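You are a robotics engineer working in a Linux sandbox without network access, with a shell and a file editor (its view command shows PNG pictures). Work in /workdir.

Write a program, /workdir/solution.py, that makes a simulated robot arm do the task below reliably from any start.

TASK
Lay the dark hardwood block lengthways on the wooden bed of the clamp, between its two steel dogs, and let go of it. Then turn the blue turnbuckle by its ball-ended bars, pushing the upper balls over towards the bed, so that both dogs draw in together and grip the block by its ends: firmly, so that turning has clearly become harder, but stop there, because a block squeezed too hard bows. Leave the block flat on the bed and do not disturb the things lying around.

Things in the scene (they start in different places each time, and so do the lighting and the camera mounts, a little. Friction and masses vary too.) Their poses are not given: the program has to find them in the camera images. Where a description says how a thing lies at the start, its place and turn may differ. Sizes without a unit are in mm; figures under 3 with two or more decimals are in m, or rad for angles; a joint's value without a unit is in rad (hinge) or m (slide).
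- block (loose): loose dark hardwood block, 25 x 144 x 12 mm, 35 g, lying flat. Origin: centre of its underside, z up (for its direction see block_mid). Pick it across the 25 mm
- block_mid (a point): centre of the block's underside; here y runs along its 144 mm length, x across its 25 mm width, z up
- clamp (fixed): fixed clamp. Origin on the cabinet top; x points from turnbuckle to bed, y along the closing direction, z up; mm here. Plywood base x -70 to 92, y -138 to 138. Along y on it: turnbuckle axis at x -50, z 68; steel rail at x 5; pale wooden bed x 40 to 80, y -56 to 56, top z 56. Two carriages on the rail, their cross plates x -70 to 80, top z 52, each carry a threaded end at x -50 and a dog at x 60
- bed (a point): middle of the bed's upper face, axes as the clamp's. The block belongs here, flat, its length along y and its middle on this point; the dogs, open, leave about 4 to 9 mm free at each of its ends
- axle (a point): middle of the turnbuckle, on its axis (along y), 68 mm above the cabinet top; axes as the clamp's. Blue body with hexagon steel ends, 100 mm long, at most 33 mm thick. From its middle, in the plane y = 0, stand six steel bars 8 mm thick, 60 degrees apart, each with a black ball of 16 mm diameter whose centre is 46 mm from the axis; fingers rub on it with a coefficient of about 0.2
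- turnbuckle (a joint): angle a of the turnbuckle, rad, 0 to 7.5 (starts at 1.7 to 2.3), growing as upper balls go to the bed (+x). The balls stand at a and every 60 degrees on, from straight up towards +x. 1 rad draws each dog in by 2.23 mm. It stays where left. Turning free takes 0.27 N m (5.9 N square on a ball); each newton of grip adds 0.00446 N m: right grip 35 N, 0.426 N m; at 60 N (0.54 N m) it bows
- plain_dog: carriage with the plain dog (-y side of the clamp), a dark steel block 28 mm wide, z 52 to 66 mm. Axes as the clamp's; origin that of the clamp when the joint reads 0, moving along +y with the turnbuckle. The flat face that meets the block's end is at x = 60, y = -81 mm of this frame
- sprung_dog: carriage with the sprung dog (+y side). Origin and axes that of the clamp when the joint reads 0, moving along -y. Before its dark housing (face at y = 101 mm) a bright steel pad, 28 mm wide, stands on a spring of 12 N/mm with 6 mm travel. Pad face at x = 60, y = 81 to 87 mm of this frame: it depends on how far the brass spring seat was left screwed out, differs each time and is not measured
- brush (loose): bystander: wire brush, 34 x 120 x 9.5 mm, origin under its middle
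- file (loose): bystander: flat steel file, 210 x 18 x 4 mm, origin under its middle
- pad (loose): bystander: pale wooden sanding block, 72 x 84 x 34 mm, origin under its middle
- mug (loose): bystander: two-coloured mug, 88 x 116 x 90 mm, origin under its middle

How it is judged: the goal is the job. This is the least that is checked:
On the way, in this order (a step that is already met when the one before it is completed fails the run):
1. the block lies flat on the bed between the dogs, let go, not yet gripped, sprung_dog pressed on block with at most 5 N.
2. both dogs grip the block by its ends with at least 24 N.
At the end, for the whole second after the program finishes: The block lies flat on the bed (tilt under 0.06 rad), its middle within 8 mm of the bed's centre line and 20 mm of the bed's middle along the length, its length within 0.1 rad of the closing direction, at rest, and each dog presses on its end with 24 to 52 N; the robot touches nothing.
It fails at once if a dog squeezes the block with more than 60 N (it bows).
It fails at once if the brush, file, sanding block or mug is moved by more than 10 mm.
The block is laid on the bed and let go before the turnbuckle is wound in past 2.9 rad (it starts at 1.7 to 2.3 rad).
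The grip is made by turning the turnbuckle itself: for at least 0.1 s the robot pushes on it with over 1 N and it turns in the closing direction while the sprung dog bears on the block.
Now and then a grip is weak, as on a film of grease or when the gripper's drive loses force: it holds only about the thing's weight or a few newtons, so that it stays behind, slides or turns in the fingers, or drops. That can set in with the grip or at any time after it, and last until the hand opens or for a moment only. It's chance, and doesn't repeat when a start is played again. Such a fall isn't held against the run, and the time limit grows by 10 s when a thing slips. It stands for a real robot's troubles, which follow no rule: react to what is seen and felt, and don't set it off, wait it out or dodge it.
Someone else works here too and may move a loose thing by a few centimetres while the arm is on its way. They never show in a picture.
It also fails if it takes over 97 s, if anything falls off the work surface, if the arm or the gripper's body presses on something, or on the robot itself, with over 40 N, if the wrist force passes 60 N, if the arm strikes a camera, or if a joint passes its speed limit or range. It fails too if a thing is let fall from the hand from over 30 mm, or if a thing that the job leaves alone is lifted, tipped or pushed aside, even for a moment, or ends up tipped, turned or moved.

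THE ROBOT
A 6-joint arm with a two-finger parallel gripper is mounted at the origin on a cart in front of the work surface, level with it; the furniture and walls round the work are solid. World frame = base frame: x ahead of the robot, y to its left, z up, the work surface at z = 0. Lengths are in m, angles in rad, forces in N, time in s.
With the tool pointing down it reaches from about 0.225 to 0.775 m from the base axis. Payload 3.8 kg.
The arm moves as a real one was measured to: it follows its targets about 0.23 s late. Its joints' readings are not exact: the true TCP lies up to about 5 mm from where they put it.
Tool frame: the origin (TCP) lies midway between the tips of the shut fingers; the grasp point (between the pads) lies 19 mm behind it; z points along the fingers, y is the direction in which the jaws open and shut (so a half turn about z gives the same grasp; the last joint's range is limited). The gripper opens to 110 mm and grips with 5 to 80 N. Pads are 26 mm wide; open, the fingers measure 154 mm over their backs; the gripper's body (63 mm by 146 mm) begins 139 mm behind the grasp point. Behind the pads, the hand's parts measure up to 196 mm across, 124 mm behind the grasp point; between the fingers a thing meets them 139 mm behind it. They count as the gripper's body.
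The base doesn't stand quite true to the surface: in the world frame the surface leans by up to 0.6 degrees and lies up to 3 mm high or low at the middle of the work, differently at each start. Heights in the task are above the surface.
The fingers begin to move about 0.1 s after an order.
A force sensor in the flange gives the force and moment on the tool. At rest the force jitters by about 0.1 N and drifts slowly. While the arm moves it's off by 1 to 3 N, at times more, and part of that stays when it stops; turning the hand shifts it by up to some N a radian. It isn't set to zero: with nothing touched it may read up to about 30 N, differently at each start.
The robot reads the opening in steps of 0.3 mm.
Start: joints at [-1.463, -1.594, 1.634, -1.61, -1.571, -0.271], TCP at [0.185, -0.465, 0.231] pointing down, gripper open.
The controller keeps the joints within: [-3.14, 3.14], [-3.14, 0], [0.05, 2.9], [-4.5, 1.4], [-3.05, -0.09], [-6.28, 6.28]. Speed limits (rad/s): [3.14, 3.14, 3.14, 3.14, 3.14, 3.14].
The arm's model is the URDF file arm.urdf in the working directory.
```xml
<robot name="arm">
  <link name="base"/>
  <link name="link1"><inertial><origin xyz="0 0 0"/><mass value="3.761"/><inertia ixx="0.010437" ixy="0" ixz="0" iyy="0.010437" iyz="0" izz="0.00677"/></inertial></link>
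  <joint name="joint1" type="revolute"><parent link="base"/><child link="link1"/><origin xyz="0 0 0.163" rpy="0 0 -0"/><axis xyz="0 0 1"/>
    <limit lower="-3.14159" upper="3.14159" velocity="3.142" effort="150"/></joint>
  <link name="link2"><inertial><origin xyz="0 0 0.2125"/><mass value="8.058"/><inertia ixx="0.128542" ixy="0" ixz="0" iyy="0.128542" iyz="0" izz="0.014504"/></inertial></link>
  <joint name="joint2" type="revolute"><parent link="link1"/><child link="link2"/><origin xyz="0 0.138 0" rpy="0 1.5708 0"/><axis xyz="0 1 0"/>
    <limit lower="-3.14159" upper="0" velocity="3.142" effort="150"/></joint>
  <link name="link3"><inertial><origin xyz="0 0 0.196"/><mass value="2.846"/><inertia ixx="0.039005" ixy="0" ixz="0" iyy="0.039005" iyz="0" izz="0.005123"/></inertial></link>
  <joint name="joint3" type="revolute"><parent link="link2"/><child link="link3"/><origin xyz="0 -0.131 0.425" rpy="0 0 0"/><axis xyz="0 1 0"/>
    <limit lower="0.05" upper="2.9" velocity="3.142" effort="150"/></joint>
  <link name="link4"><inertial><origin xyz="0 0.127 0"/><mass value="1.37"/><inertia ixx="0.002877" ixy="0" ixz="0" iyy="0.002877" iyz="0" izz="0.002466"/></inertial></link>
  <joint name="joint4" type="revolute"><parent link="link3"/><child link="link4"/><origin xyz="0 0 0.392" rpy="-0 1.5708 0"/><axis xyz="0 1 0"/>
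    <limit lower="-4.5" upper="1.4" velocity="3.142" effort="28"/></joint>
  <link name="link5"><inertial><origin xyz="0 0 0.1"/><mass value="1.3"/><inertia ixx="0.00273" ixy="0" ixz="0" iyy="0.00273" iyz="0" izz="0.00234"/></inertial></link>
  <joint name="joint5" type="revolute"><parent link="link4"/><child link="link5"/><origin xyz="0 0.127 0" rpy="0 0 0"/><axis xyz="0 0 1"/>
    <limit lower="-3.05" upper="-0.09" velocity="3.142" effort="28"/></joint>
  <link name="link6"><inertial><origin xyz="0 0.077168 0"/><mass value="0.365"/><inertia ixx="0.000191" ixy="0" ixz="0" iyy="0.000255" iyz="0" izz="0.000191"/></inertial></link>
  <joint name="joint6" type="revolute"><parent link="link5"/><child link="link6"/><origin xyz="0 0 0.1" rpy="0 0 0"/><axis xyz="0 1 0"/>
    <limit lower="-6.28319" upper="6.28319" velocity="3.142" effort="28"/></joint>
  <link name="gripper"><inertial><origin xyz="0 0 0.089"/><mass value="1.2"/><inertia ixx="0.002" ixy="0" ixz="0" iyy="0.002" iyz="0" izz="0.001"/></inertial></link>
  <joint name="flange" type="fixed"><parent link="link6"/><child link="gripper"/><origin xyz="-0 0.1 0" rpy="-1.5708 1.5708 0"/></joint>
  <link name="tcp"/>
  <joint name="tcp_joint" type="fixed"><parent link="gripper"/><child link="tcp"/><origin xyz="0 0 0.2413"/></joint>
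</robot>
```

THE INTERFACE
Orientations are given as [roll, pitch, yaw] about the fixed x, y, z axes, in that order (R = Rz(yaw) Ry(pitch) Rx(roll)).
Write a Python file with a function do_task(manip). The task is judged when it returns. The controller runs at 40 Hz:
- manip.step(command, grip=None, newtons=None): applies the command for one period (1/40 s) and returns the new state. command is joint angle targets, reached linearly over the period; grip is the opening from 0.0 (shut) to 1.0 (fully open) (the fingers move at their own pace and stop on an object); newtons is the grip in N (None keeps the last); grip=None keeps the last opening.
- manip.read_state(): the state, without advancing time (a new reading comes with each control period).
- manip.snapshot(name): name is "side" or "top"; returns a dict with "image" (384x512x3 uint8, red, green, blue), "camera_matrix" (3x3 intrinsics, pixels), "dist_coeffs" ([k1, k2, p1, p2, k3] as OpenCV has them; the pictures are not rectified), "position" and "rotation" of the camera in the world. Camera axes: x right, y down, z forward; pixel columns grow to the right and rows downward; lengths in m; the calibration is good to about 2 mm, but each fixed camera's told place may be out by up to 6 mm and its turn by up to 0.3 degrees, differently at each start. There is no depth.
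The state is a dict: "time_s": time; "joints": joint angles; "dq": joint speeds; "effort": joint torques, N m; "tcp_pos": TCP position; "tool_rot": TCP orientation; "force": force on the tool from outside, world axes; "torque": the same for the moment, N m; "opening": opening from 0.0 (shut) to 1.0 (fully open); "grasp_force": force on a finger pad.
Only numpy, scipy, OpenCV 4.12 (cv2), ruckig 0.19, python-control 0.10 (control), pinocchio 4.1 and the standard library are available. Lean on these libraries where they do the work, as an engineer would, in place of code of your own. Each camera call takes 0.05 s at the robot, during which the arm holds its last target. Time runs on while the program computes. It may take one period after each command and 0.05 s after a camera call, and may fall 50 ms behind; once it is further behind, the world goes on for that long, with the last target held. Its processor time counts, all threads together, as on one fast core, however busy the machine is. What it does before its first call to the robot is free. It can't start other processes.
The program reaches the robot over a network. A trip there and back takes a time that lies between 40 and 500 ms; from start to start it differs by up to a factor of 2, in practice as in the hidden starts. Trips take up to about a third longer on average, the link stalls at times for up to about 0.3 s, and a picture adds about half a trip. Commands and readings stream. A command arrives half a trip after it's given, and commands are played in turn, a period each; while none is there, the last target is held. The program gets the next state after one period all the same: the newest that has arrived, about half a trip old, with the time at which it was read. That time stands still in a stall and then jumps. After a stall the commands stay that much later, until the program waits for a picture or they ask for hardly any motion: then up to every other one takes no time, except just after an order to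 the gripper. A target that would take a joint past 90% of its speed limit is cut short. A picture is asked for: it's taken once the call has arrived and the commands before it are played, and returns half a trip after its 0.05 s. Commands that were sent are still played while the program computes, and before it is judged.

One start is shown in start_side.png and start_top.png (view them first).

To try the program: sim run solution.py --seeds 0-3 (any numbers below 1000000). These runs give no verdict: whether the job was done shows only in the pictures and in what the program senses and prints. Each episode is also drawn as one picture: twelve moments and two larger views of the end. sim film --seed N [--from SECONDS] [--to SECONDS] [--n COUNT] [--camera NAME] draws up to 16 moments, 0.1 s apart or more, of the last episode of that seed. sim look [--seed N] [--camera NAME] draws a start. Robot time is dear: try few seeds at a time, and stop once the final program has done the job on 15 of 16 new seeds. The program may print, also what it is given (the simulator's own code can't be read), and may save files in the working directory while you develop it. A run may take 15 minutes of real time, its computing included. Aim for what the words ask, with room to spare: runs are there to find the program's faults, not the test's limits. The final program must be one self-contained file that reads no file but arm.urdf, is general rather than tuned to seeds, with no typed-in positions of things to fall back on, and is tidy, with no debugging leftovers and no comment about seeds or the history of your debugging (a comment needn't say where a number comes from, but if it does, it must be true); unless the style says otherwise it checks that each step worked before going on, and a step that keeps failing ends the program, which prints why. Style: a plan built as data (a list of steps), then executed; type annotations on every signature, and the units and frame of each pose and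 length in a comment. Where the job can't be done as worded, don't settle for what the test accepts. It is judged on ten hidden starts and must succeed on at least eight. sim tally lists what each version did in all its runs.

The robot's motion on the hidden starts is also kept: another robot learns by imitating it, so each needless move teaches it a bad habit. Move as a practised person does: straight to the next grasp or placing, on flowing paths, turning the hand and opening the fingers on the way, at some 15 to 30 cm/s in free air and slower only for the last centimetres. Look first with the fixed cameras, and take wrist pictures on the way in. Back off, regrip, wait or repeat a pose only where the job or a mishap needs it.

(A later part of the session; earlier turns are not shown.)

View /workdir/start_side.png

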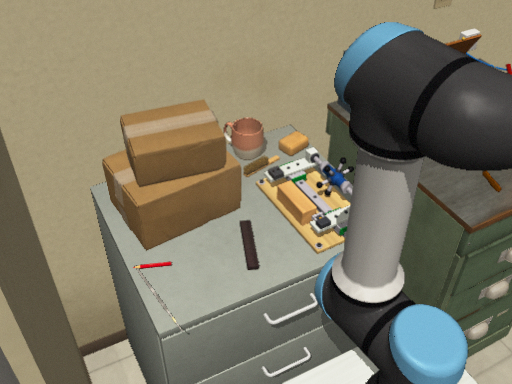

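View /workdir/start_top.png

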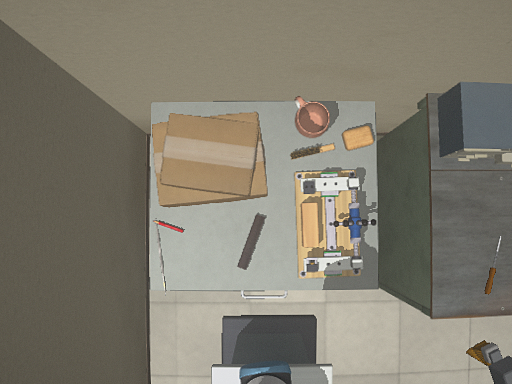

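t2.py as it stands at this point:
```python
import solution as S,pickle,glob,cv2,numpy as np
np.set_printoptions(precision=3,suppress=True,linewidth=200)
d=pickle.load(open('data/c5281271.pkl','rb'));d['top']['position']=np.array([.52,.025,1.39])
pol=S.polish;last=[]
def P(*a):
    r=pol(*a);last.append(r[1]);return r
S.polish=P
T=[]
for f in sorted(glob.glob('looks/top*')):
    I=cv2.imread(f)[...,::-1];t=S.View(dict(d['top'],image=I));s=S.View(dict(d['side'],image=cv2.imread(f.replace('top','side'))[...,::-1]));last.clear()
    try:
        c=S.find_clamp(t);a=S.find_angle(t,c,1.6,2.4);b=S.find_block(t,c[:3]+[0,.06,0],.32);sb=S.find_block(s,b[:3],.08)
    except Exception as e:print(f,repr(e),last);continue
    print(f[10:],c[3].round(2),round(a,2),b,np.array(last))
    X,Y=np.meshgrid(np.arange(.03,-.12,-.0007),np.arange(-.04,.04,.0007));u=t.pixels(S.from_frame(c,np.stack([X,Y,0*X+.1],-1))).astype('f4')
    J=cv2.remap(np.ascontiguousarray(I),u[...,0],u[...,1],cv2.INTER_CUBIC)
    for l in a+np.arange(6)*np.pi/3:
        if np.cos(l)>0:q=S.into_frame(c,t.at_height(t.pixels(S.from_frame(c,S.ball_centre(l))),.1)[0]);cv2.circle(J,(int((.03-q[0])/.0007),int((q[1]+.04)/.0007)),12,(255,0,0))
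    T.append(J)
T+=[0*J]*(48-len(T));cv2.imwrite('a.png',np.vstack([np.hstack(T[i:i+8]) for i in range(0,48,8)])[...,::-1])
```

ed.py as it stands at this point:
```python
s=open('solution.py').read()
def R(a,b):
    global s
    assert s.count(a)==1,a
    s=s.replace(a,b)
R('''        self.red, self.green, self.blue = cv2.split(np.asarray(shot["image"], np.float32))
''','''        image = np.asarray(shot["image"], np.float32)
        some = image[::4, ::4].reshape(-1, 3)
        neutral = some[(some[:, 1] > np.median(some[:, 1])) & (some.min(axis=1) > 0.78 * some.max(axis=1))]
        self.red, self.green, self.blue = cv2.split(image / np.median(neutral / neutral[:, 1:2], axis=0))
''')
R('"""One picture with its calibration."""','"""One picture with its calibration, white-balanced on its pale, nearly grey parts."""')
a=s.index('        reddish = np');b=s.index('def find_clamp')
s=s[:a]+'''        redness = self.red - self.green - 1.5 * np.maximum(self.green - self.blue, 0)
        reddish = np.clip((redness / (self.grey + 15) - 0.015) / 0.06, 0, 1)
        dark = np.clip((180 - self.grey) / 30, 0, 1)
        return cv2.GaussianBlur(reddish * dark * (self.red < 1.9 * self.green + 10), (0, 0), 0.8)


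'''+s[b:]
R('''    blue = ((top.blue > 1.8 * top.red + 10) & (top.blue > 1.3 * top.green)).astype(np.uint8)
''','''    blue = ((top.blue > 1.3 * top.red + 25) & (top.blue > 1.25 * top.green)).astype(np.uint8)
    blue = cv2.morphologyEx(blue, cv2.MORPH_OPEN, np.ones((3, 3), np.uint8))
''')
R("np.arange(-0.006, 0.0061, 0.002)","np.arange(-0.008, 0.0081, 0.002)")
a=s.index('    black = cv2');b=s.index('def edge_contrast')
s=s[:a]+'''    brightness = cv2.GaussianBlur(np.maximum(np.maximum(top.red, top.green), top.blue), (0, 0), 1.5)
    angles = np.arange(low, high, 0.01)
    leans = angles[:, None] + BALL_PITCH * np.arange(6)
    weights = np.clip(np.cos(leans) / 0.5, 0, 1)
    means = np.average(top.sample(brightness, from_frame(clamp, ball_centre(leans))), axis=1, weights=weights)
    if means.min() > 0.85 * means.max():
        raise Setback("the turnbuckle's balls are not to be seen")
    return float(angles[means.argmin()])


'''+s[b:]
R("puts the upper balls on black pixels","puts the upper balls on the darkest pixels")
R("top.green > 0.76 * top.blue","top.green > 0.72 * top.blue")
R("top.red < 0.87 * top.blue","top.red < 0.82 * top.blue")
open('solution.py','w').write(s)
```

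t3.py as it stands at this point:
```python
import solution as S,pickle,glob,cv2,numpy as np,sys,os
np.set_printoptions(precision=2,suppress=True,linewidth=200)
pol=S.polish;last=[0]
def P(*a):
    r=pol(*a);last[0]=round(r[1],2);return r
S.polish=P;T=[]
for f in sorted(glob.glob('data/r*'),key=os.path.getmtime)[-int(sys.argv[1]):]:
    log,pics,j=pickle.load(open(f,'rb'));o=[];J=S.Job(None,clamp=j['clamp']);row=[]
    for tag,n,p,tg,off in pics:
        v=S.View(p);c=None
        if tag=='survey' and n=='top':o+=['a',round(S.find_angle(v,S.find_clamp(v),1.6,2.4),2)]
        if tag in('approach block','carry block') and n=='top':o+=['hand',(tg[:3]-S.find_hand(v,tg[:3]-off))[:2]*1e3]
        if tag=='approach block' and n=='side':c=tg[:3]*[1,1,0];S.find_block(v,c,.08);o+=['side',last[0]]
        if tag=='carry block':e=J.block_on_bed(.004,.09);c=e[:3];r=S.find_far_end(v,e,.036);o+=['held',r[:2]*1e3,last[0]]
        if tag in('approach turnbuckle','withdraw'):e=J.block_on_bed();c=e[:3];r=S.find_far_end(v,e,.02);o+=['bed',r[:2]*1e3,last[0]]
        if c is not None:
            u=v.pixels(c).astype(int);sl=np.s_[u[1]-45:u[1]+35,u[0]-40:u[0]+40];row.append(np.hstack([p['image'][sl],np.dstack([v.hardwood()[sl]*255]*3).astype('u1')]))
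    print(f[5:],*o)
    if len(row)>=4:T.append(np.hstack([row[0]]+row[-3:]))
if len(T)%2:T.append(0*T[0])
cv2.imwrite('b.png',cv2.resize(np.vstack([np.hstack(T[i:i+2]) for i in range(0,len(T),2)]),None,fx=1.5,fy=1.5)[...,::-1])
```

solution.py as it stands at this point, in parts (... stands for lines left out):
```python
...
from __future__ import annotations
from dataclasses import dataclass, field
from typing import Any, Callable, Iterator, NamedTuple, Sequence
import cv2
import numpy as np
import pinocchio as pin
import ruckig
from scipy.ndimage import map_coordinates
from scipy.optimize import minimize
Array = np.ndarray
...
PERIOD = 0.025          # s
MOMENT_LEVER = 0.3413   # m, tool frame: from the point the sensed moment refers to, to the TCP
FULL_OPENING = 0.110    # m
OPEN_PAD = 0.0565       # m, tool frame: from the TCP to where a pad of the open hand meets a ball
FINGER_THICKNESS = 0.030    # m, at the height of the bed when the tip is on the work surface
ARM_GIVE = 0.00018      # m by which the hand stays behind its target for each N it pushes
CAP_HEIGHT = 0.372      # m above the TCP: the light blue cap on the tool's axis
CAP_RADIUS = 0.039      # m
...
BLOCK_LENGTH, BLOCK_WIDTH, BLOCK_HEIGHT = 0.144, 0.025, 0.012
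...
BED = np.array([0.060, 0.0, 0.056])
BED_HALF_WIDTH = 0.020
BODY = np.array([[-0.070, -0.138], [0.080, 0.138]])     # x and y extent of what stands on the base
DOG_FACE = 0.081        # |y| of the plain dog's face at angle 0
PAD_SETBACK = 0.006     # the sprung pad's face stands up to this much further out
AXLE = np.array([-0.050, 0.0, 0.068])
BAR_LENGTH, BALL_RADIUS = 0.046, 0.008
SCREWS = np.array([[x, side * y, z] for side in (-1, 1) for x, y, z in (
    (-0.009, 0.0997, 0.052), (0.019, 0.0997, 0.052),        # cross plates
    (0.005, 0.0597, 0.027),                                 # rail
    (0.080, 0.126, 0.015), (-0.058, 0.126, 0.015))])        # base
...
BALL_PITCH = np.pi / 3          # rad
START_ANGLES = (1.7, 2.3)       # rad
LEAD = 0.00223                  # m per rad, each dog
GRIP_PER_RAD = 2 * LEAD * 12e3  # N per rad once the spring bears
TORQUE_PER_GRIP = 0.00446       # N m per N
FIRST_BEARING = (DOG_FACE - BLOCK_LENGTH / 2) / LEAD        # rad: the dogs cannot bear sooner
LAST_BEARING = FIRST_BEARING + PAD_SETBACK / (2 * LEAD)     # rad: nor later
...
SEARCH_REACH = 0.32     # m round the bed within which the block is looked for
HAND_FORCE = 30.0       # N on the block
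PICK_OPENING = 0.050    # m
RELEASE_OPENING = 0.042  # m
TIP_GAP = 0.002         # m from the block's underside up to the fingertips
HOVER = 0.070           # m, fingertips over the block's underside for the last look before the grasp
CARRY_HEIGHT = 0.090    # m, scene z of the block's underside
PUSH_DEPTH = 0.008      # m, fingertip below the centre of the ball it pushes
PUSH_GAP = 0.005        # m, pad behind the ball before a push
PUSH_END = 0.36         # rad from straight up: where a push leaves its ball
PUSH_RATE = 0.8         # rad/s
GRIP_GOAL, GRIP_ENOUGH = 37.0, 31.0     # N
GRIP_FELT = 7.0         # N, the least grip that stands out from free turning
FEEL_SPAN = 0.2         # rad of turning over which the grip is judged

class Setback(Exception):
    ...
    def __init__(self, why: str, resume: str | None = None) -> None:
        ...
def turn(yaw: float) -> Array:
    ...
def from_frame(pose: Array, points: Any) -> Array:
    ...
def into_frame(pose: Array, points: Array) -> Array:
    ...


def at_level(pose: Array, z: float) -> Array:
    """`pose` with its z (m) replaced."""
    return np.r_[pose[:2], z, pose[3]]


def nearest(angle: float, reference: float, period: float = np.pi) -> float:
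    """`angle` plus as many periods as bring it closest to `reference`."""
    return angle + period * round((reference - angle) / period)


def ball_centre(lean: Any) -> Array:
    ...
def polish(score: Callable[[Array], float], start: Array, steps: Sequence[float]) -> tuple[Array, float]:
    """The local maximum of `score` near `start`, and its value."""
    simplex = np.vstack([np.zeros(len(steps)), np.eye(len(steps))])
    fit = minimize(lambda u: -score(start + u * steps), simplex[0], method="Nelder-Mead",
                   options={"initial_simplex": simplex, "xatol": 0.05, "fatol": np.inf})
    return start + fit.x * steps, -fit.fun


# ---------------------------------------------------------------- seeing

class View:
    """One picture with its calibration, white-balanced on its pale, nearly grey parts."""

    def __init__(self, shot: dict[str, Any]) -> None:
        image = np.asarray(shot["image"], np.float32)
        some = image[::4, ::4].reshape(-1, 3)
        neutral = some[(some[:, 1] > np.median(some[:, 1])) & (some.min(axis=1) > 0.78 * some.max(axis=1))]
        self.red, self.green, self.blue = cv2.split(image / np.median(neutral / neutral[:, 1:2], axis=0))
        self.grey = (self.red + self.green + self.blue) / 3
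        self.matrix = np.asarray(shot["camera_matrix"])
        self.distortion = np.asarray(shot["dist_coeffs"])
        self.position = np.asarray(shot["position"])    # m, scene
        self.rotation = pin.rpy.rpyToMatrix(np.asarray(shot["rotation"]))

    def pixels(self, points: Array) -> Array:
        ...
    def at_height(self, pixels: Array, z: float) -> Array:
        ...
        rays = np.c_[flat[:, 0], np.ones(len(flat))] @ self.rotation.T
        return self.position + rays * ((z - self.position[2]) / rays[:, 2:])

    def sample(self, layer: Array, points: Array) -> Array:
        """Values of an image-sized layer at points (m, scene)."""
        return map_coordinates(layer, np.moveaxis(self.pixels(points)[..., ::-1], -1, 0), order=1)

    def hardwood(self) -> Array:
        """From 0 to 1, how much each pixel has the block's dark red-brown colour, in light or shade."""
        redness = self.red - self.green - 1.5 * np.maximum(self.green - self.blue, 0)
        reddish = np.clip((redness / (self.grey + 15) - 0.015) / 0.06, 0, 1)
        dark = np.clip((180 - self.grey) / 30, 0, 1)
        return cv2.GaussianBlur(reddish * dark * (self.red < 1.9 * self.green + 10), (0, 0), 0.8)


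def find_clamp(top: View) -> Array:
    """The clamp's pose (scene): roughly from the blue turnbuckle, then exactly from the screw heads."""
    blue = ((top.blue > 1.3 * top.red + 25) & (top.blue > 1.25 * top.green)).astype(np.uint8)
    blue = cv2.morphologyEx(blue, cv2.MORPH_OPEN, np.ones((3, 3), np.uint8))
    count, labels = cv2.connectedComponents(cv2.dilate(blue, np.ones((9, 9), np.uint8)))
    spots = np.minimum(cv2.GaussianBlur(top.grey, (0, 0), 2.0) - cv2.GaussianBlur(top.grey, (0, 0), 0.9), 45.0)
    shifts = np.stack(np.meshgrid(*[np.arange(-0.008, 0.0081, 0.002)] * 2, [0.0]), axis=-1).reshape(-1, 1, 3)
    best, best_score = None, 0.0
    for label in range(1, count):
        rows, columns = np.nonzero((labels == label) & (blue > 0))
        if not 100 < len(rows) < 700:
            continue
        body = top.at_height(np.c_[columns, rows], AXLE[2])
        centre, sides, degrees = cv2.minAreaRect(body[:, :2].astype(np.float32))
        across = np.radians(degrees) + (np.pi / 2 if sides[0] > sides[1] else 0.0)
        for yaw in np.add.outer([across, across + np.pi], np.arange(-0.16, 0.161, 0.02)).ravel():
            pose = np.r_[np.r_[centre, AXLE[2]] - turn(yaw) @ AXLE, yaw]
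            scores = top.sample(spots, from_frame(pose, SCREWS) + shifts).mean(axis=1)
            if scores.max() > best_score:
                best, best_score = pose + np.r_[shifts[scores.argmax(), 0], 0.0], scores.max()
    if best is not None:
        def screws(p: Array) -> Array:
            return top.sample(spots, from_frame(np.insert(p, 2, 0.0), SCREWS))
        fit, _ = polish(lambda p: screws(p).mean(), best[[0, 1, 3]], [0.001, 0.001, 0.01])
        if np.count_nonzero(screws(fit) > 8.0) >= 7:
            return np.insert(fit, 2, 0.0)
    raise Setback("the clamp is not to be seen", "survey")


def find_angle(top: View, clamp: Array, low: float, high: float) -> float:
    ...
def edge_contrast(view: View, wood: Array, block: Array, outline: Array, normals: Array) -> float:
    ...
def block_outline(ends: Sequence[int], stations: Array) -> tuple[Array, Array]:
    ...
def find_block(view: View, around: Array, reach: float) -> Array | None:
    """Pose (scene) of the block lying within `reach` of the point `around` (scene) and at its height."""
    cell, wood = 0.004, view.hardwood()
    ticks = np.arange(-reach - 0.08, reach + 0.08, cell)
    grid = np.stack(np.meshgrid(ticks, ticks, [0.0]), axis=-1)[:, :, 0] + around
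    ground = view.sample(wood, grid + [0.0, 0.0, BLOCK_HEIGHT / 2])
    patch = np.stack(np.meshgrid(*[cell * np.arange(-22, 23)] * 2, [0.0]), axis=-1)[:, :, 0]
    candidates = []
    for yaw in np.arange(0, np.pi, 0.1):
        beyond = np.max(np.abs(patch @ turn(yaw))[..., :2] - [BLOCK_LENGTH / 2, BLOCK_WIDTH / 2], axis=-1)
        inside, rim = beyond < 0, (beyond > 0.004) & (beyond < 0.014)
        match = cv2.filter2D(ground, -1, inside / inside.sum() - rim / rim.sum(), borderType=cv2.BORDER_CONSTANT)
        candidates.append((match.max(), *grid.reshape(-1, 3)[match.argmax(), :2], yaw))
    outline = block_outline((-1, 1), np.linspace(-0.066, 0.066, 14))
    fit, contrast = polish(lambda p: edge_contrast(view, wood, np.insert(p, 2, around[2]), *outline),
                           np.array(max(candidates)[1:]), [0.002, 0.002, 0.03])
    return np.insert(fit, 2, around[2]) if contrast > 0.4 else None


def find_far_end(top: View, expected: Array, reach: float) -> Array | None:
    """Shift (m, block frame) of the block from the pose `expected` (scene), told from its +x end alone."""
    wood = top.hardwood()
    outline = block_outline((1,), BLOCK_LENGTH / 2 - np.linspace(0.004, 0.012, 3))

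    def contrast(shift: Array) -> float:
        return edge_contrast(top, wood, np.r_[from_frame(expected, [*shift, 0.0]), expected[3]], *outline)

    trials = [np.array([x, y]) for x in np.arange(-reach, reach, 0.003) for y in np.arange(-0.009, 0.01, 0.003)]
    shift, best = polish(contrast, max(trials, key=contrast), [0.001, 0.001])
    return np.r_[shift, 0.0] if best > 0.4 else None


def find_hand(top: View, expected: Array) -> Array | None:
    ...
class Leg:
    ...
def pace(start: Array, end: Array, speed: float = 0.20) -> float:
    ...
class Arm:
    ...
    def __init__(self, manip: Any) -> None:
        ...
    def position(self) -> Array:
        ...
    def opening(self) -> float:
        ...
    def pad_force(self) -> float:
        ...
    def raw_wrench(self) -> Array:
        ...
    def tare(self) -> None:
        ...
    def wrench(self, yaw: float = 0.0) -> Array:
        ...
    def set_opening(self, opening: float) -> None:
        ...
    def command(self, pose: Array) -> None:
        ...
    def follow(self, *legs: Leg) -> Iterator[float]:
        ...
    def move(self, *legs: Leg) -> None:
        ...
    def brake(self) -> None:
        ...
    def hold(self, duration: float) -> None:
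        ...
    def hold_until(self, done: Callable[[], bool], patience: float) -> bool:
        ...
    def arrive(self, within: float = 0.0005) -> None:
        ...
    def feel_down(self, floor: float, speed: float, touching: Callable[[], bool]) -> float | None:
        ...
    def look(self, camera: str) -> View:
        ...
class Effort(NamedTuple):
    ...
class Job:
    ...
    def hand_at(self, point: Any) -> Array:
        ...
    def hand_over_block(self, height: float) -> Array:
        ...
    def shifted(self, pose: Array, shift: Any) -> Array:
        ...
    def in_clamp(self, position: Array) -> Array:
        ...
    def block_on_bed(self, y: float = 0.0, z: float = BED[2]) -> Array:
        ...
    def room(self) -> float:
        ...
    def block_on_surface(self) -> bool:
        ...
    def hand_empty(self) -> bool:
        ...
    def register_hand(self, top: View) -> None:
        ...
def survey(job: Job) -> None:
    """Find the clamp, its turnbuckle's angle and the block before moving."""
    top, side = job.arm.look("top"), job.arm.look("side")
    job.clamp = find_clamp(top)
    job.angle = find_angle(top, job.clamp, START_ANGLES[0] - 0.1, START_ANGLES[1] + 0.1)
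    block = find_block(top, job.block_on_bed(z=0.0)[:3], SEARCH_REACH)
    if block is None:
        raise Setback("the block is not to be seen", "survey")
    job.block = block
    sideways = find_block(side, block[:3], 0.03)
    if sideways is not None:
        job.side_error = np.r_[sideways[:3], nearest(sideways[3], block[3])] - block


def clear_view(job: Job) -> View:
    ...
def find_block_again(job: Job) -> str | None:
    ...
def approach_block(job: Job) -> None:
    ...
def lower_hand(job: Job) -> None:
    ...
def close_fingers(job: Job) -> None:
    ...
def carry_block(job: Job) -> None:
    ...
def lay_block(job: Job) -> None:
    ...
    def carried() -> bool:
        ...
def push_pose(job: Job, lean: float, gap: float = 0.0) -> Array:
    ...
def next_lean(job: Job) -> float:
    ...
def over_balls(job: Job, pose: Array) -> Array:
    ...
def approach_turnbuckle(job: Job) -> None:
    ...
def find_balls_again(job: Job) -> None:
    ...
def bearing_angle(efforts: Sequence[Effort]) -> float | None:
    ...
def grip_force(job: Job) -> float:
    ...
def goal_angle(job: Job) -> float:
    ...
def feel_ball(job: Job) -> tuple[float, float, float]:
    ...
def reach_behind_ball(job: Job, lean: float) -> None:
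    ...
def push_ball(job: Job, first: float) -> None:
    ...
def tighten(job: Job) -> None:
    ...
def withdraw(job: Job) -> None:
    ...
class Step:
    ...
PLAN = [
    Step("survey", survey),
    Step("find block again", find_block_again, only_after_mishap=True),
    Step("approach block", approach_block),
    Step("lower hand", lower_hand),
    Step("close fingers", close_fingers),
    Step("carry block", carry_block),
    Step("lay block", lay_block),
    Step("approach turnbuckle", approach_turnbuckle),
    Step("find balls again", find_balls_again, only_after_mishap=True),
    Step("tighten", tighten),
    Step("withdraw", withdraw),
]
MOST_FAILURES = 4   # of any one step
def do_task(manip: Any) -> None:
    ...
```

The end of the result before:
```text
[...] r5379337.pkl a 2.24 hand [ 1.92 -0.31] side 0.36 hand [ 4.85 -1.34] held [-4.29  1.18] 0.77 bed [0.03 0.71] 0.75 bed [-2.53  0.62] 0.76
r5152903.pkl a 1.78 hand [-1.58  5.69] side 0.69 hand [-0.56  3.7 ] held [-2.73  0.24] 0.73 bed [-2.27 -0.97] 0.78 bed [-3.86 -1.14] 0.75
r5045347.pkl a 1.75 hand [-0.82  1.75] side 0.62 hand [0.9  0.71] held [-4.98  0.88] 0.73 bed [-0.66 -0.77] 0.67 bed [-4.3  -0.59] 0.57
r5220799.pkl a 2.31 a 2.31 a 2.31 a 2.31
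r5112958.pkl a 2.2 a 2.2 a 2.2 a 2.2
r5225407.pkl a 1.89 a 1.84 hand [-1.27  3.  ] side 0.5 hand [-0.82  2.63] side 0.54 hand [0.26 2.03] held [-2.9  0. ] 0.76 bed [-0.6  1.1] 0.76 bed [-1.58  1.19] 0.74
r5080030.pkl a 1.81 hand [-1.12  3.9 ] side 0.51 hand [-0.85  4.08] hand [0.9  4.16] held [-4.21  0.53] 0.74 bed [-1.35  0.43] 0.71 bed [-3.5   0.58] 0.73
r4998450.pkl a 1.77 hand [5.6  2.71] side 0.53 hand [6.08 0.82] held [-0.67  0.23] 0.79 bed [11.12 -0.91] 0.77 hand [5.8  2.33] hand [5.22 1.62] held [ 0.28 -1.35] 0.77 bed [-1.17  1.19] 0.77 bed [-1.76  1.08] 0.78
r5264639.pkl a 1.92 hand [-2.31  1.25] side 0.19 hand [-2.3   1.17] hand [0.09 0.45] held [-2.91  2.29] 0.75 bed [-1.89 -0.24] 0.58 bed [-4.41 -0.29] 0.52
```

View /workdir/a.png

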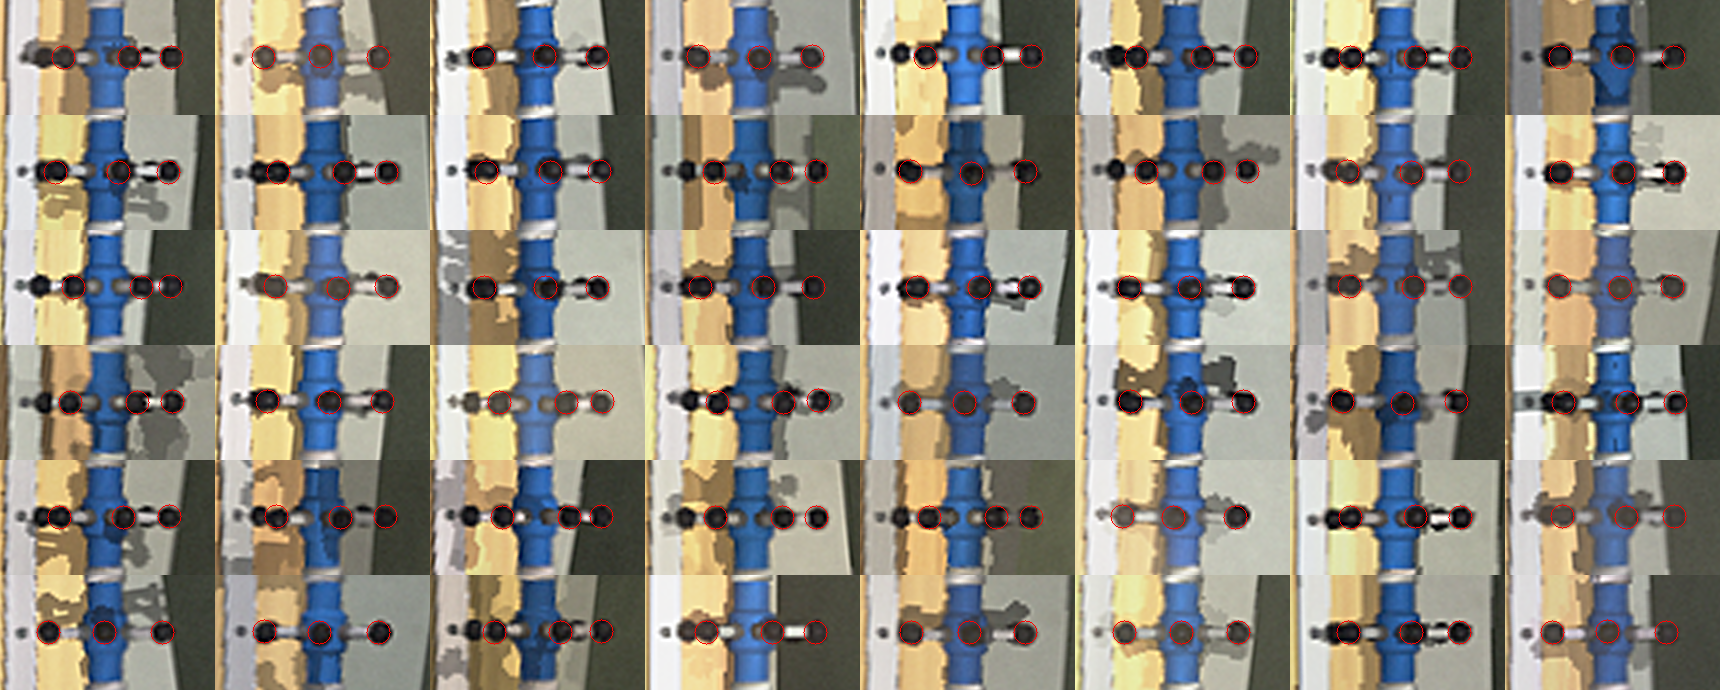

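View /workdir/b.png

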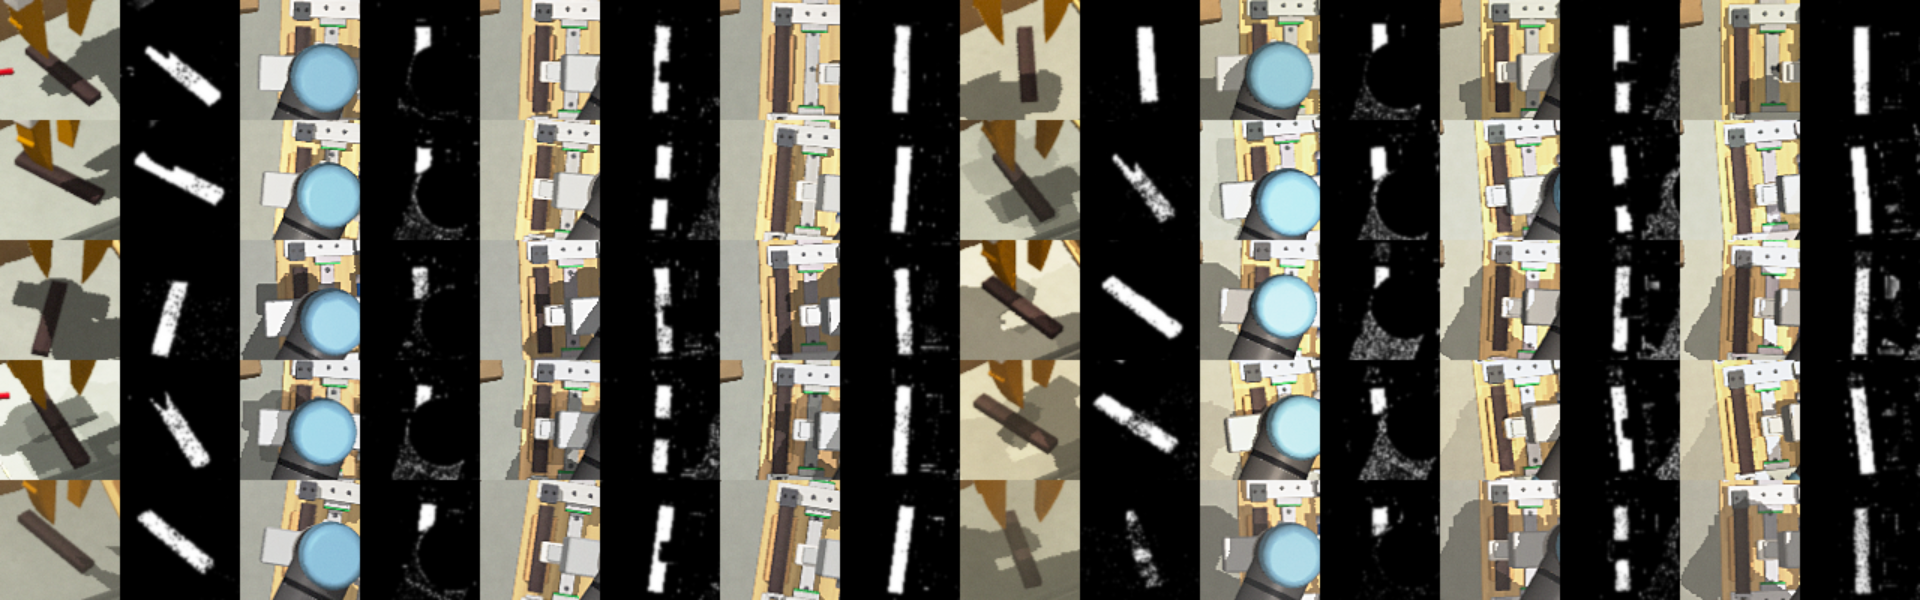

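```bash
cd /workdir; cat > ed.py <<'E'
s=open('solution.py').read()
def R(a,b):
    global s
    assert s.count(a)==1,a
    s=s.replace(a,b)
a=s.index('        image = np.asarray(shot');b=s.index('        self.grey =')
s=s[:a]+'''        self.red, self.green, self.blue = cv2.split(np.asarray(shot["image"], np.float32))
'''+s[b:]
R(", white-balanced on its pale, nearly grey parts.",".")
a=s.index('    def hardwood');b=s.index('def find_clamp')
s=s[:a]+'''    def hardwood(self, around: Array) -> Array:
        """From 0 to 1, how much each pixel has the block's dark red-brown colour, in light or shade.

        The colours are first balanced on whatever is nearly grey near the point `around` (m, scene).
        """
        near = square_grid(np.linspace(-0.15, 0.15, 30)).reshape(-1, 3) + around
        colours = np.stack([self.sample(layer, near) for layer in (self.red, self.green, self.blue)], axis=1)
        greys = colours[colours.min(axis=1) > np.maximum(0.72 * colours.max(axis=1), 80)]
        cast = np.median(greys / greys[:, 1:2], axis=0) if len(greys) else np.ones(3)
        red, green, blue = self.red / float(cast[0]), self.green, self.blue / float(cast[2])
        redness = (red - green - 1.5 * np.maximum(green - blue, 0)) / (self.grey + 15)
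        wood = np.clip((redness - 0.02) / 0.06, 0, 1) * np.clip((180 - self.grey) / 30, 0, 1) * (red < 1.9 * green + 10)
        return cv2.GaussianBlur(wood, (0, 0), 0.8)


'''+s[b:]
R('''def nearest(''','''def square_grid(ticks: Array) -> Array:
    """Rows and columns of points (m) with x and y from `ticks` and z = 0."""
    x, y = np.meshgrid(ticks, ticks)
    return np.stack([x, y, np.zeros_like(x)], axis=-1)


def nearest(''')
R("np.stack(np.meshgrid(*[np.arange(-0.008, 0.0081, 0.002)] * 2, [0.0]), axis=-1).reshape","square_grid(np.linspace(-0.008, 0.008, 9)).reshape")
R('''    ticks = np.arange(-reach - 0.08, reach + 0.08, cell)
    grid = np.stack(np.meshgrid(ticks, ticks, [0.0]), axis=-1)[:, :, 0] + around
''','''    grid = square_grid(np.arange(-reach - 0.08, reach + 0.08, cell)) + around
''')
R("np.stack(np.meshgrid(*[cell * np.arange(-22, 23)] * 2, [0.0]), axis=-1)[:, :, 0]","square_grid(cell * np.arange(-22, 23))")
R("view.hardwood()","view.hardwood(around)");R("top.hardwood()","top.hardwood(expected[:3])")
R("START_ANGLES[0] - 0.1, START_ANGLES[1] + 0.1","*START_ANGLES")
R("PUSH_GAP = 0.005 ","PUSH_GAP = 0.007 ")
R("if contrast > 0.4 else","if contrast > 0.3 else")
open('solution.py','w').write(s)
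E
python ed.py; sed -i 's/v.hardwood()/v.hardwood(c)/' t3.py; python t2.py | awk '{print $1,$(NF-2),$(NF-1),$NF}' | column -c 200; python t3.py 20
python - <<'E'
import pickle,numpy as np
for f,t in(('r5114615',2.7),('r5152903',2.1),('r5080030',2.9)):
    l,p,j=pickle.load(open(f'data/{f}.pkl','rb'));s=min(l,key=lambda s:abs(s['time_s']-t));print(s['tcp_pos']-p[2][3][:3]*[1,1,0])
E
```

View /workdir/b.png

```text
r5281271.pkl a 1.75 hand [-6.08  1.61] side 0.59 hand [-4.06  0.56] held [-2.96  0.01] 0.81 bed [-2.3  0.3] 0.76 bed [-1.07  0.63] 0.78
r5390720.pkl a 1.88 hand [ 1.6  -3.22] side 0.74 hand [ 2.9  -5.08] held [-0.89  2.75] 0.76 bed [-1.33 -0.18] 0.76 bed [-3.79 -0.15] 0.75
r5114615.pkl a 2.03 hand [-5.58  0.84] side 0.62 hand [-3.79  0.59] held [-3.55  0.98] 0.76 bed [-0.41  0.4 ] 0.76 bed [-1.73  0.53] 0.76
r5379337.pkl a 2.24 hand [ 1.94 -0.12] side 0.39 hand [ 4.82 -1.53] held [-4.21  1.19] 0.77 bed [0.15 0.71] 0.75 bed [-2.51  0.63] 0.76
r5152903.pkl a 1.78 hand [-1.64  5.71] side 0.69 hand [-0.97  3.83] held [-2.84  0.28] 0.75 bed [-2.28 -1.04] 0.78 bed [-3.77 -1.72] 0.75
r5045347.pkl a 1.75 hand [-0.79  1.63] side 0.68 hand [0.88 0.63] held [-4.95  0.86] 0.75 bed [-0.52 -1.01] 0.73 bed [-3.31  0.16] 0.69
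r5220799.pkl a 2.3 a 2.3 a 2.31 a 2.3
r5112958.pkl a 2.2 a 2.2 a 2.2 a 2.2
r5225407.pkl a 1.87 a 1.84 hand [-1.37  3.07] side 0.55 hand [-0.63  2.66] side 0.59 hand [0.16 2.08] held [-2.82  0.01] 0.76 bed [-0.57  1.08] 0.76 bed [-1.41  1.16] 0.75
r5080030.pkl a 1.81 hand [-1.2   3.93] side 0.54 hand [-0.62  4.06] hand [1.03 4.14] held [-3.93  0.08] 0.76 bed [-0.98  0.74] 0.74 bed [-3.72  0.6 ] 0.75
r4998450.pkl a 1.77 hand [5.38 2.47] side 0.56 hand [5.87 0.85] held [-0.8   0.21] 0.78 bed [11.34 -0.7 ] 0.78 hand [5.7  2.26] hand [5.02 1.59] held [ 0.21 -1.36] 0.76 bed [-1.36  1.16] 0.76 bed [-1.56  1.11] 0.77
r5264639.pkl a 1.92 hand [-2.16  1.32] side 0.24 hand [-2.23  1.35] hand [0.45 0.74] held [-2.94  2.32] 0.76 bed [-1.87 -0.06] 0.61 bed [-4.34 -0.05] 0.54
[-0.01550662 -0.04523818  0.16919907]
[-0.07676335 -0.15059425  0.2286309 ]
[-0.01439912 -0.03681725  0.16663616]
bash: column: command not found
```

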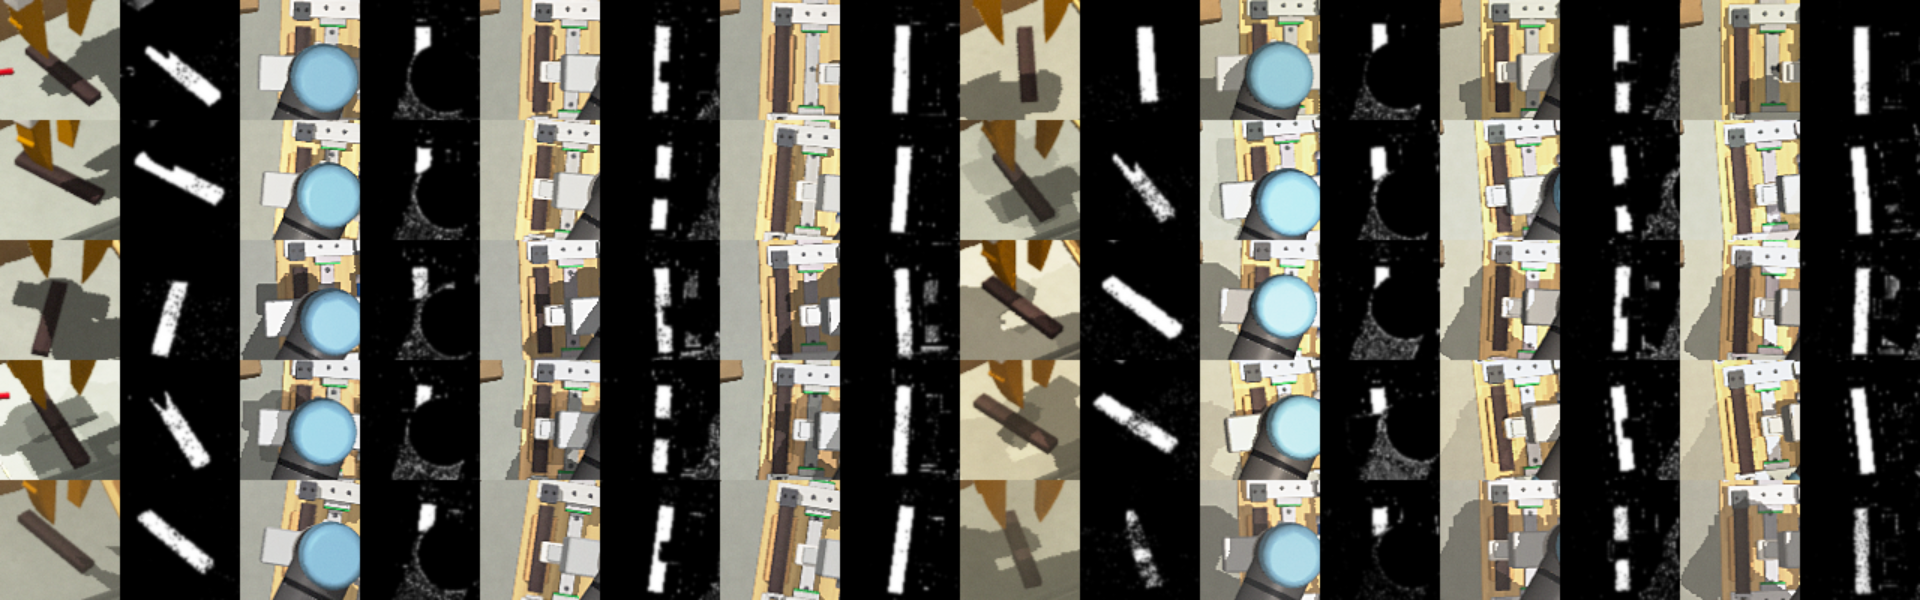

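```bash
cd /workdir; sed -i 's/1.5 \* np.maximum(green - blue, 0)/2 * np.maximum(green - blue - 6, 0)/' solution.py; python t2.py | awk '{printf "%s %s %s | ", $1,$(NF-1),$NF}'; echo; python t3.py 20
rm -f /tmp/inj?; (echo "CASES=[('drop','carry block',42),('drop','carry block',50),('drop','lay block',5),('bias',.012)]"; cat inj.py) > i.py; python mkdev.py i.py; sim run dev.py --seeds 6,9,100,117
```

```text
10.png 0.74 0.505] | 100.png 0.741 0.803] | 101.png 0.763 0.788] | 102.png 0.763 0.704] | 103.png 0.769 0.741] | 104.png 0.778 0.758] | 105.png 0.76 ] | 106.png 0.775 0.757] | 107.png 0.743 0.733] | 108.png 0.79 0.695] | 109.png 0.777 0.745] | 110.png 0.782 0.776] | 111.png 0.782 0.787] | 112.png 0.779 0.752] | 113.png 0.733 0.634] | 114.png 0.784 0.801] | 115.png 0.764 0.713] | 116.png 0.75 ] | 117.png 0.753 0.785] | 118.png 0.764 0.756] | 119.png 0.775 0.775] | 120.png 0.772 0.713] | 121.png 0.727 0.756] | 122.png 0.77 ] | 123.png 0.774 0.763] | 124.png 0.74 ] | 125.png 0.726 0.806] | 126.png 0.81 ] | 127.png 0.773 0.796] | 128.png 0.782 0.783] | 129.png 0.69 ] | 130.png 0.777 0.734] | 131.png 0.763 0.755] | 132.png 0.766 0.716] | 133.png 0.77 ] | 134.png 0.776 0.657] | 135.png 0.727 0.784] | 136.png 0.74 ] | 137.png 0.778 0.671] | 138.png 0.759 0.732] | 139.png 0.77 0.691] | 140.png 0.782 0.729] | 141.png 0.778 0.802] | 142.png 0.74 ] | 143.png 0.739 0.762] | 144.png 0.761 0.806] | 145.png 0.761 0.762] | 6.png 0.754 0.789] | 
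r5281271.pkl a 1.75 hand [-6.08  1.61] side 0.62 hand [-4.06  0.56] held [-2.76 -0.05] 0.82 bed [-1.53 -0.01] 0.76 bed [-1.05  0.02] 0.8
r5390720.pkl a 1.88 hand [ 1.6  -3.22] side 0.76 hand [ 2.9  -5.08] held [-0.85  2.78] 0.76 bed [-1.34 -0.23] 0.8 bed [-3.78 -0.65] 0.81
r5114615.pkl a 2.03 hand [-5.58  0.84] side 0.66 hand [-3.79  0.59] held [-3.29  0.71] 0.76 bed [-0.27  0.4 ] 0.75 bed [-1.48  0.25] 0.78
r5379337.pkl a 2.24 hand [ 1.94 -0.12] side 0.52 hand [ 4.82 -1.53] held [-3.43  1.1 ] 0.78 bed [0.26 0.71] 0.75 bed [-2.27  0.58] 0.77
r5152903.pkl a 1.78 hand [-1.64  5.71] side 0.75 hand [-0.97  3.83] held [-2.32  0.39] 0.8 bed [-2.24 -0.65] 0.79 bed [-3.64 -0.75] 0.79
r5045347.pkl a 1.75 hand [-0.79  1.63] side 0.73 hand [0.88 0.63] held [-4.77  0.89] 0.76 bed [-0.28 -0.8 ] 0.72 bed [-3.35 -0.51] 0.77
r5220799.pkl a 2.3 a 2.3 a 2.31 a 2.3
r5112958.pkl a 2.2 a 2.2 a 2.2 a 2.2
r5225407.pkl a 1.87 a 1.84 hand [-1.37  3.07] side 0.65 hand [-0.63  2.66] side 0.66 hand [0.16 2.08] held [-2.43 -0.09] 0.77 bed [-0.41  1.2 ] 0.77 bed [-1.41  1.01] 0.76
r5080030.pkl a 1.81 hand [-1.2   3.93] side 0.7 hand [-0.62  4.06] hand [1.03 4.14] held [-3.54  0.03] 0.76 bed [-1.    0.74] 0.7 bed [-3.84  0.2 ] 0.76
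r4998450.pkl a 1.77 hand [5.38 2.47] side 0.7 hand [5.87 0.85] held [-0.41  0.25] 0.8 bed [11.35 -0.74] 0.78 hand [5.7  2.26] hand [5.02 1.59] held [ 0.41 -1.46] 0.76 bed [-1.01  1.06] 0.76 bed [-1.38  0.93] 0.79
r5264639.pkl a 1.92 hand [-2.16  1.32] side 0.46 hand [-2.23  1.35] hand [0.45 0.74] held [-2.77  2.19] 0.77 bed [-0.23 -0.46] 0.58 bed [-4.38 -0.09] 0.58
seed 6: ran (42.29 s, 0.09 s of it while the program computed)
  peaks (forces smoothed over 0.04 s; joint_speed as a share of its limit): {'wrist_N': 13.53, 'joint_speed': 0.42}
  printed:
    CASE ('bias', 0.012)
      0.0 survey off [0. 0. 0.] ovh 0.0 clamp [ 0.519 -0.19   0.     1.535] a 2.29 blk [0.438 0.162 0.    3.088] [ 0.008   0.0024  0.     -0.0068]
      3.7 approach block off [-1.3  3.9  0. ] ovh 0.0
      6.1 lower hand off [-1.3  3.9  5.5] ovh 0.0
      6.4 close fingers off [-1.3  3.9  5.5] ovh 0.0
       end [ 1.  -2.6  0. ]
      9.1 carry block off [0.5 6.4 5.5] ovh -13.0
      10.8 lay block off [0.5 6.4 5.5] ovh -13.0
       end [-12.9   1.8   0. ]
      12.5 approach turnbuckle off [0.5 6.4 5.5] ovh -13.0
    approach turnbuckle: the block does not lie between the dogs
      14.4 find block again off [0.5 6.4 5.5] ovh -13.0 clamp [ 0.519 -0.19   0.     1.535] a 2.29 blk [ 0.508 -0.128  0.056  3.117] [ 0.008   0.0024  0.     -0.0068]
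      16.1 approach block off [-0.1  5.3  5.5] ovh -13.0
      17.4 lower hand off [-0.1  5.3  5.5] ovh -13.0
      17.7 close fingers off [-0.1  5.3  5.5] ovh -13.0
      18.7 carry block off [-0.1  5.3  5.5] ovh -13.0
    carry block: the block slipped from the fingers
      20.8 find block again off [-0.1  5.3  5.5] ovh -13.0 clamp [ 0.519 -0.19   0.     1.535] a 2.29 blk [ 0.508 -0.128  0.056  3.127] [ 0.008   0.0024  0.     -0.0068]
      22.3 approach block off [-0.2  5.2  5.5] ovh -13.0
      23.6 lower hand off [-0.2  5.2  5.5] ovh -13.0
      23.9 close fingers off [-0.2  5.2  5.5] ovh -13.0
       end [-0.2  0.9  0. ]
      25.0 carry block off [-0.5  4.3  5.5] ovh 0.2
      28.4 lay block off [-0.5  4.3  2.8] ovh 0.2
       end [-1.1 -1.1  0. ]
      30.3 approach turnbuckle off [-0.5  4.3  2.8] ovh 0.2
    gripped with about 35 N at 5.27 rad
       end [-2.1 -0.9  0. ]
      40.7 withdraw off [-0.5  4.3  2.8] ovh 0.2
    done
    r5220799
seed 9: ran (37.0 s, 0.14 s of it while the program computed)
  peaks (forces smoothed over 0.04 s; joint_speed as a share of its limit): {'wrist_N': 21.33, 'joint_speed': 0.42}; upsets: ['block was moved 22 mm at 2.9 s']
  printed:
    CASE ('drop', 'carry block', 50)
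      0.0 survey off [0. 0. 0.] ovh 0.0 clamp [ 0.529 -0.147  0.     1.651] a 2.2 blk [0.447 0.154 0.    0.072] [-0.0146  0.0069  0.      0.0056]
    the block has moved
      3.6 approach block off [-9.  -0.6  0. ] ovh 0.0
      6.8 lower hand off [-9.  -0.6  1.7] ovh 0.0
      7.1 close fingers off [-9.  -0.6  1.7] ovh 0.0
      9.1 carry block off [-9.  -0.6  1.7] ovh 0.0
    carry block: the block slipped from the fingers
      11.2 find block again off [-9.  -0.6  1.7] ovh 0.0 clamp [ 0.529 -0.147  0.     1.651] a 2.2 blk [ 0.426 -0.015  0.     3.127] [-0.0146  0.0069  0.      0.0056]
      13.3 approach block off [-7.9 -1.7  1.7] ovh 0.0
      16.4 lower hand off [-7.9 -1.7  2.1] ovh 0.0
      16.7 close fingers off [-7.9 -1.7  2.1] ovh 0.0
       end [-0.8 -0.2  0. ]
      18.4 carry block off [-6.5 -1.4  2.1] ovh 0.8
      21.5 lay block off [-6.5 -1.4  1.8] ovh 0.8
       end [-1.  -0.8  0. ]
      23.4 approach turnbuckle off [-6.5 -1.4  1.8] ovh 0.8
    gripped with about 36 N at 4.90 rad
       end [-0.8 -0.8  0. ]
      35.4 withdraw off [-6.5 -1.4  1.8] ovh 0.8
    done
    r5112958
seed 100: ran (34.39 s, 0.08 s of it while the program computed)
  peaks (forces smoothed over 0.04 s; joint_speed as a share of its limit): {'wrist_N': 17.23, 'joint_speed': 0.42}
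  printed:
    CASE ('drop', 'lay block', 5)
      0.0 survey off [0. 0. 0.] ovh 0.0 clamp [ 0.519 -0.183  0.     1.434] a 2.29 blk [0.446 0.17  0.    2.994] [-0.0021  0.0111  0.      0.0021]
      3.7 approach block off [-0.2  9.8  0. ] ovh 0.0
      6.8 lower hand off [-0.2  9.8  1.9] ovh 0.0
      7.1 close fingers off [-0.2  9.8  1.9] ovh 0.0
       end [-0.1 -0.9  0. ]
      9.8 carry block off [ 1.9 10.5  1.9] ovh 0.1
      10.8 lay block off [ 1.9 10.5  1.9] ovh 0.1
    lay block: the block slipped from the fingers
      12.8 find block again off [ 1.9 10.5  1.9] ovh 0.1 clamp [ 0.519 -0.183  0.     1.434] a 2.29 blk [ 0.521 -0.128  0.056  2.987] [-0.0021  0.0111  0.      0.0021]
      14.4 approach block off [ 1.3 10.8  1.9] ovh 0.1
      15.9 lower hand off [ 1.3 10.8  1.9] ovh 0.1
      16.2 close fingers off [ 1.3 10.8  1.9] ovh 0.1
       end [ 0.6 -0.2  0. ]
      17.3 carry block off [ 1.2 11.   1.9] ovh -0.6
      20.2 lay block off [ 1.2 11.   1.9] ovh -0.6
       end [-1.7 -0.1  0. ]
      22.2 approach turnbuckle off [ 1.2 11.   1.9] ovh -0.6
    gripped with about 35 N at 5.31 rad
       end [-1.8 -0.6  0. ]
      32.8 withdraw off [ 1.2 11.   1.9] ovh -0.6
    done
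    r5042975
seed 117: ran (40.96 s, 0.17 s of it while the program computed)
  peaks (forces smoothed over 0.04 s; joint_speed as a share of its limit): {'wrist_N': 26.14, 'joint_speed': 0.42}; upsets: ['block was moved 29 mm at 2.6 s']
  printed:
    CASE ('drop', 'carry block', 42)
      0.0 survey off [0. 0. 0.] ovh 0.0 clamp [ 0.506 -0.133  0.     1.53 ] a 2.03 blk [0.445 0.169 0.    0.023] [ 0.0008 -0.0034  0.      0.0058]
    the block has moved
      3.6 approach block off [ 0.4 -1.8  0. ] ovh 0.0
      6.5 lower hand off [ 0.4 -1.8  4.3] ovh 0.0
      6.9 close fingers off [ 0.4 -1.8  4.3] ovh 0.0
      8.7 carry block off [ 0.4 -1.8  4.3] ovh 0.0
    carry block: the block slipped from the fingers
      10.7 find block again off [ 0.4 -1.8  4.3] ovh 0.0 clamp [ 0.506 -0.133  0.     1.53 ] a 2.03 blk [0.462 0.087 0.    3.104] [ 0.0008 -0.0034  0.      0.0058]
      12.9 approach block off [ 1.4 -1.5  4.3] ovh 0.0
      16.1 lower hand off [ 1.4 -1.5  3.4] ovh 0.0
      16.4 close fingers off [ 1.4 -1.5  3.4] ovh 0.0
       end [-0.6  0.7  0. ]
      18.4 carry block off [ 2.8 -2.2  3.4] ovh 0.6
      21.9 lay block off [ 2.8 -2.2  1.9] ovh 0.6
       end [-0.1  0.   0. ]
      23.8 approach turnbuckle off [ 2.8 -2.2  1.9] ovh 0.6
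    gripped with about 35 N at 5.69 rad
       end [-2.7  0.1  0. ]
      39.4 withdraw off [ 2.8 -2.2  1.9] ovh 0.6
    done
    r5358494
seed 6 drawn, picture: /workdir/pics/film_24_6.png
seed 9 drawn, picture: /workdir/pics/film_24_9.png
seed 100 drawn, picture: /workdir/pics/film_24_100.png
seed 117 drawn, picture: /workdir/pics/film_24_117.png
4 run
```

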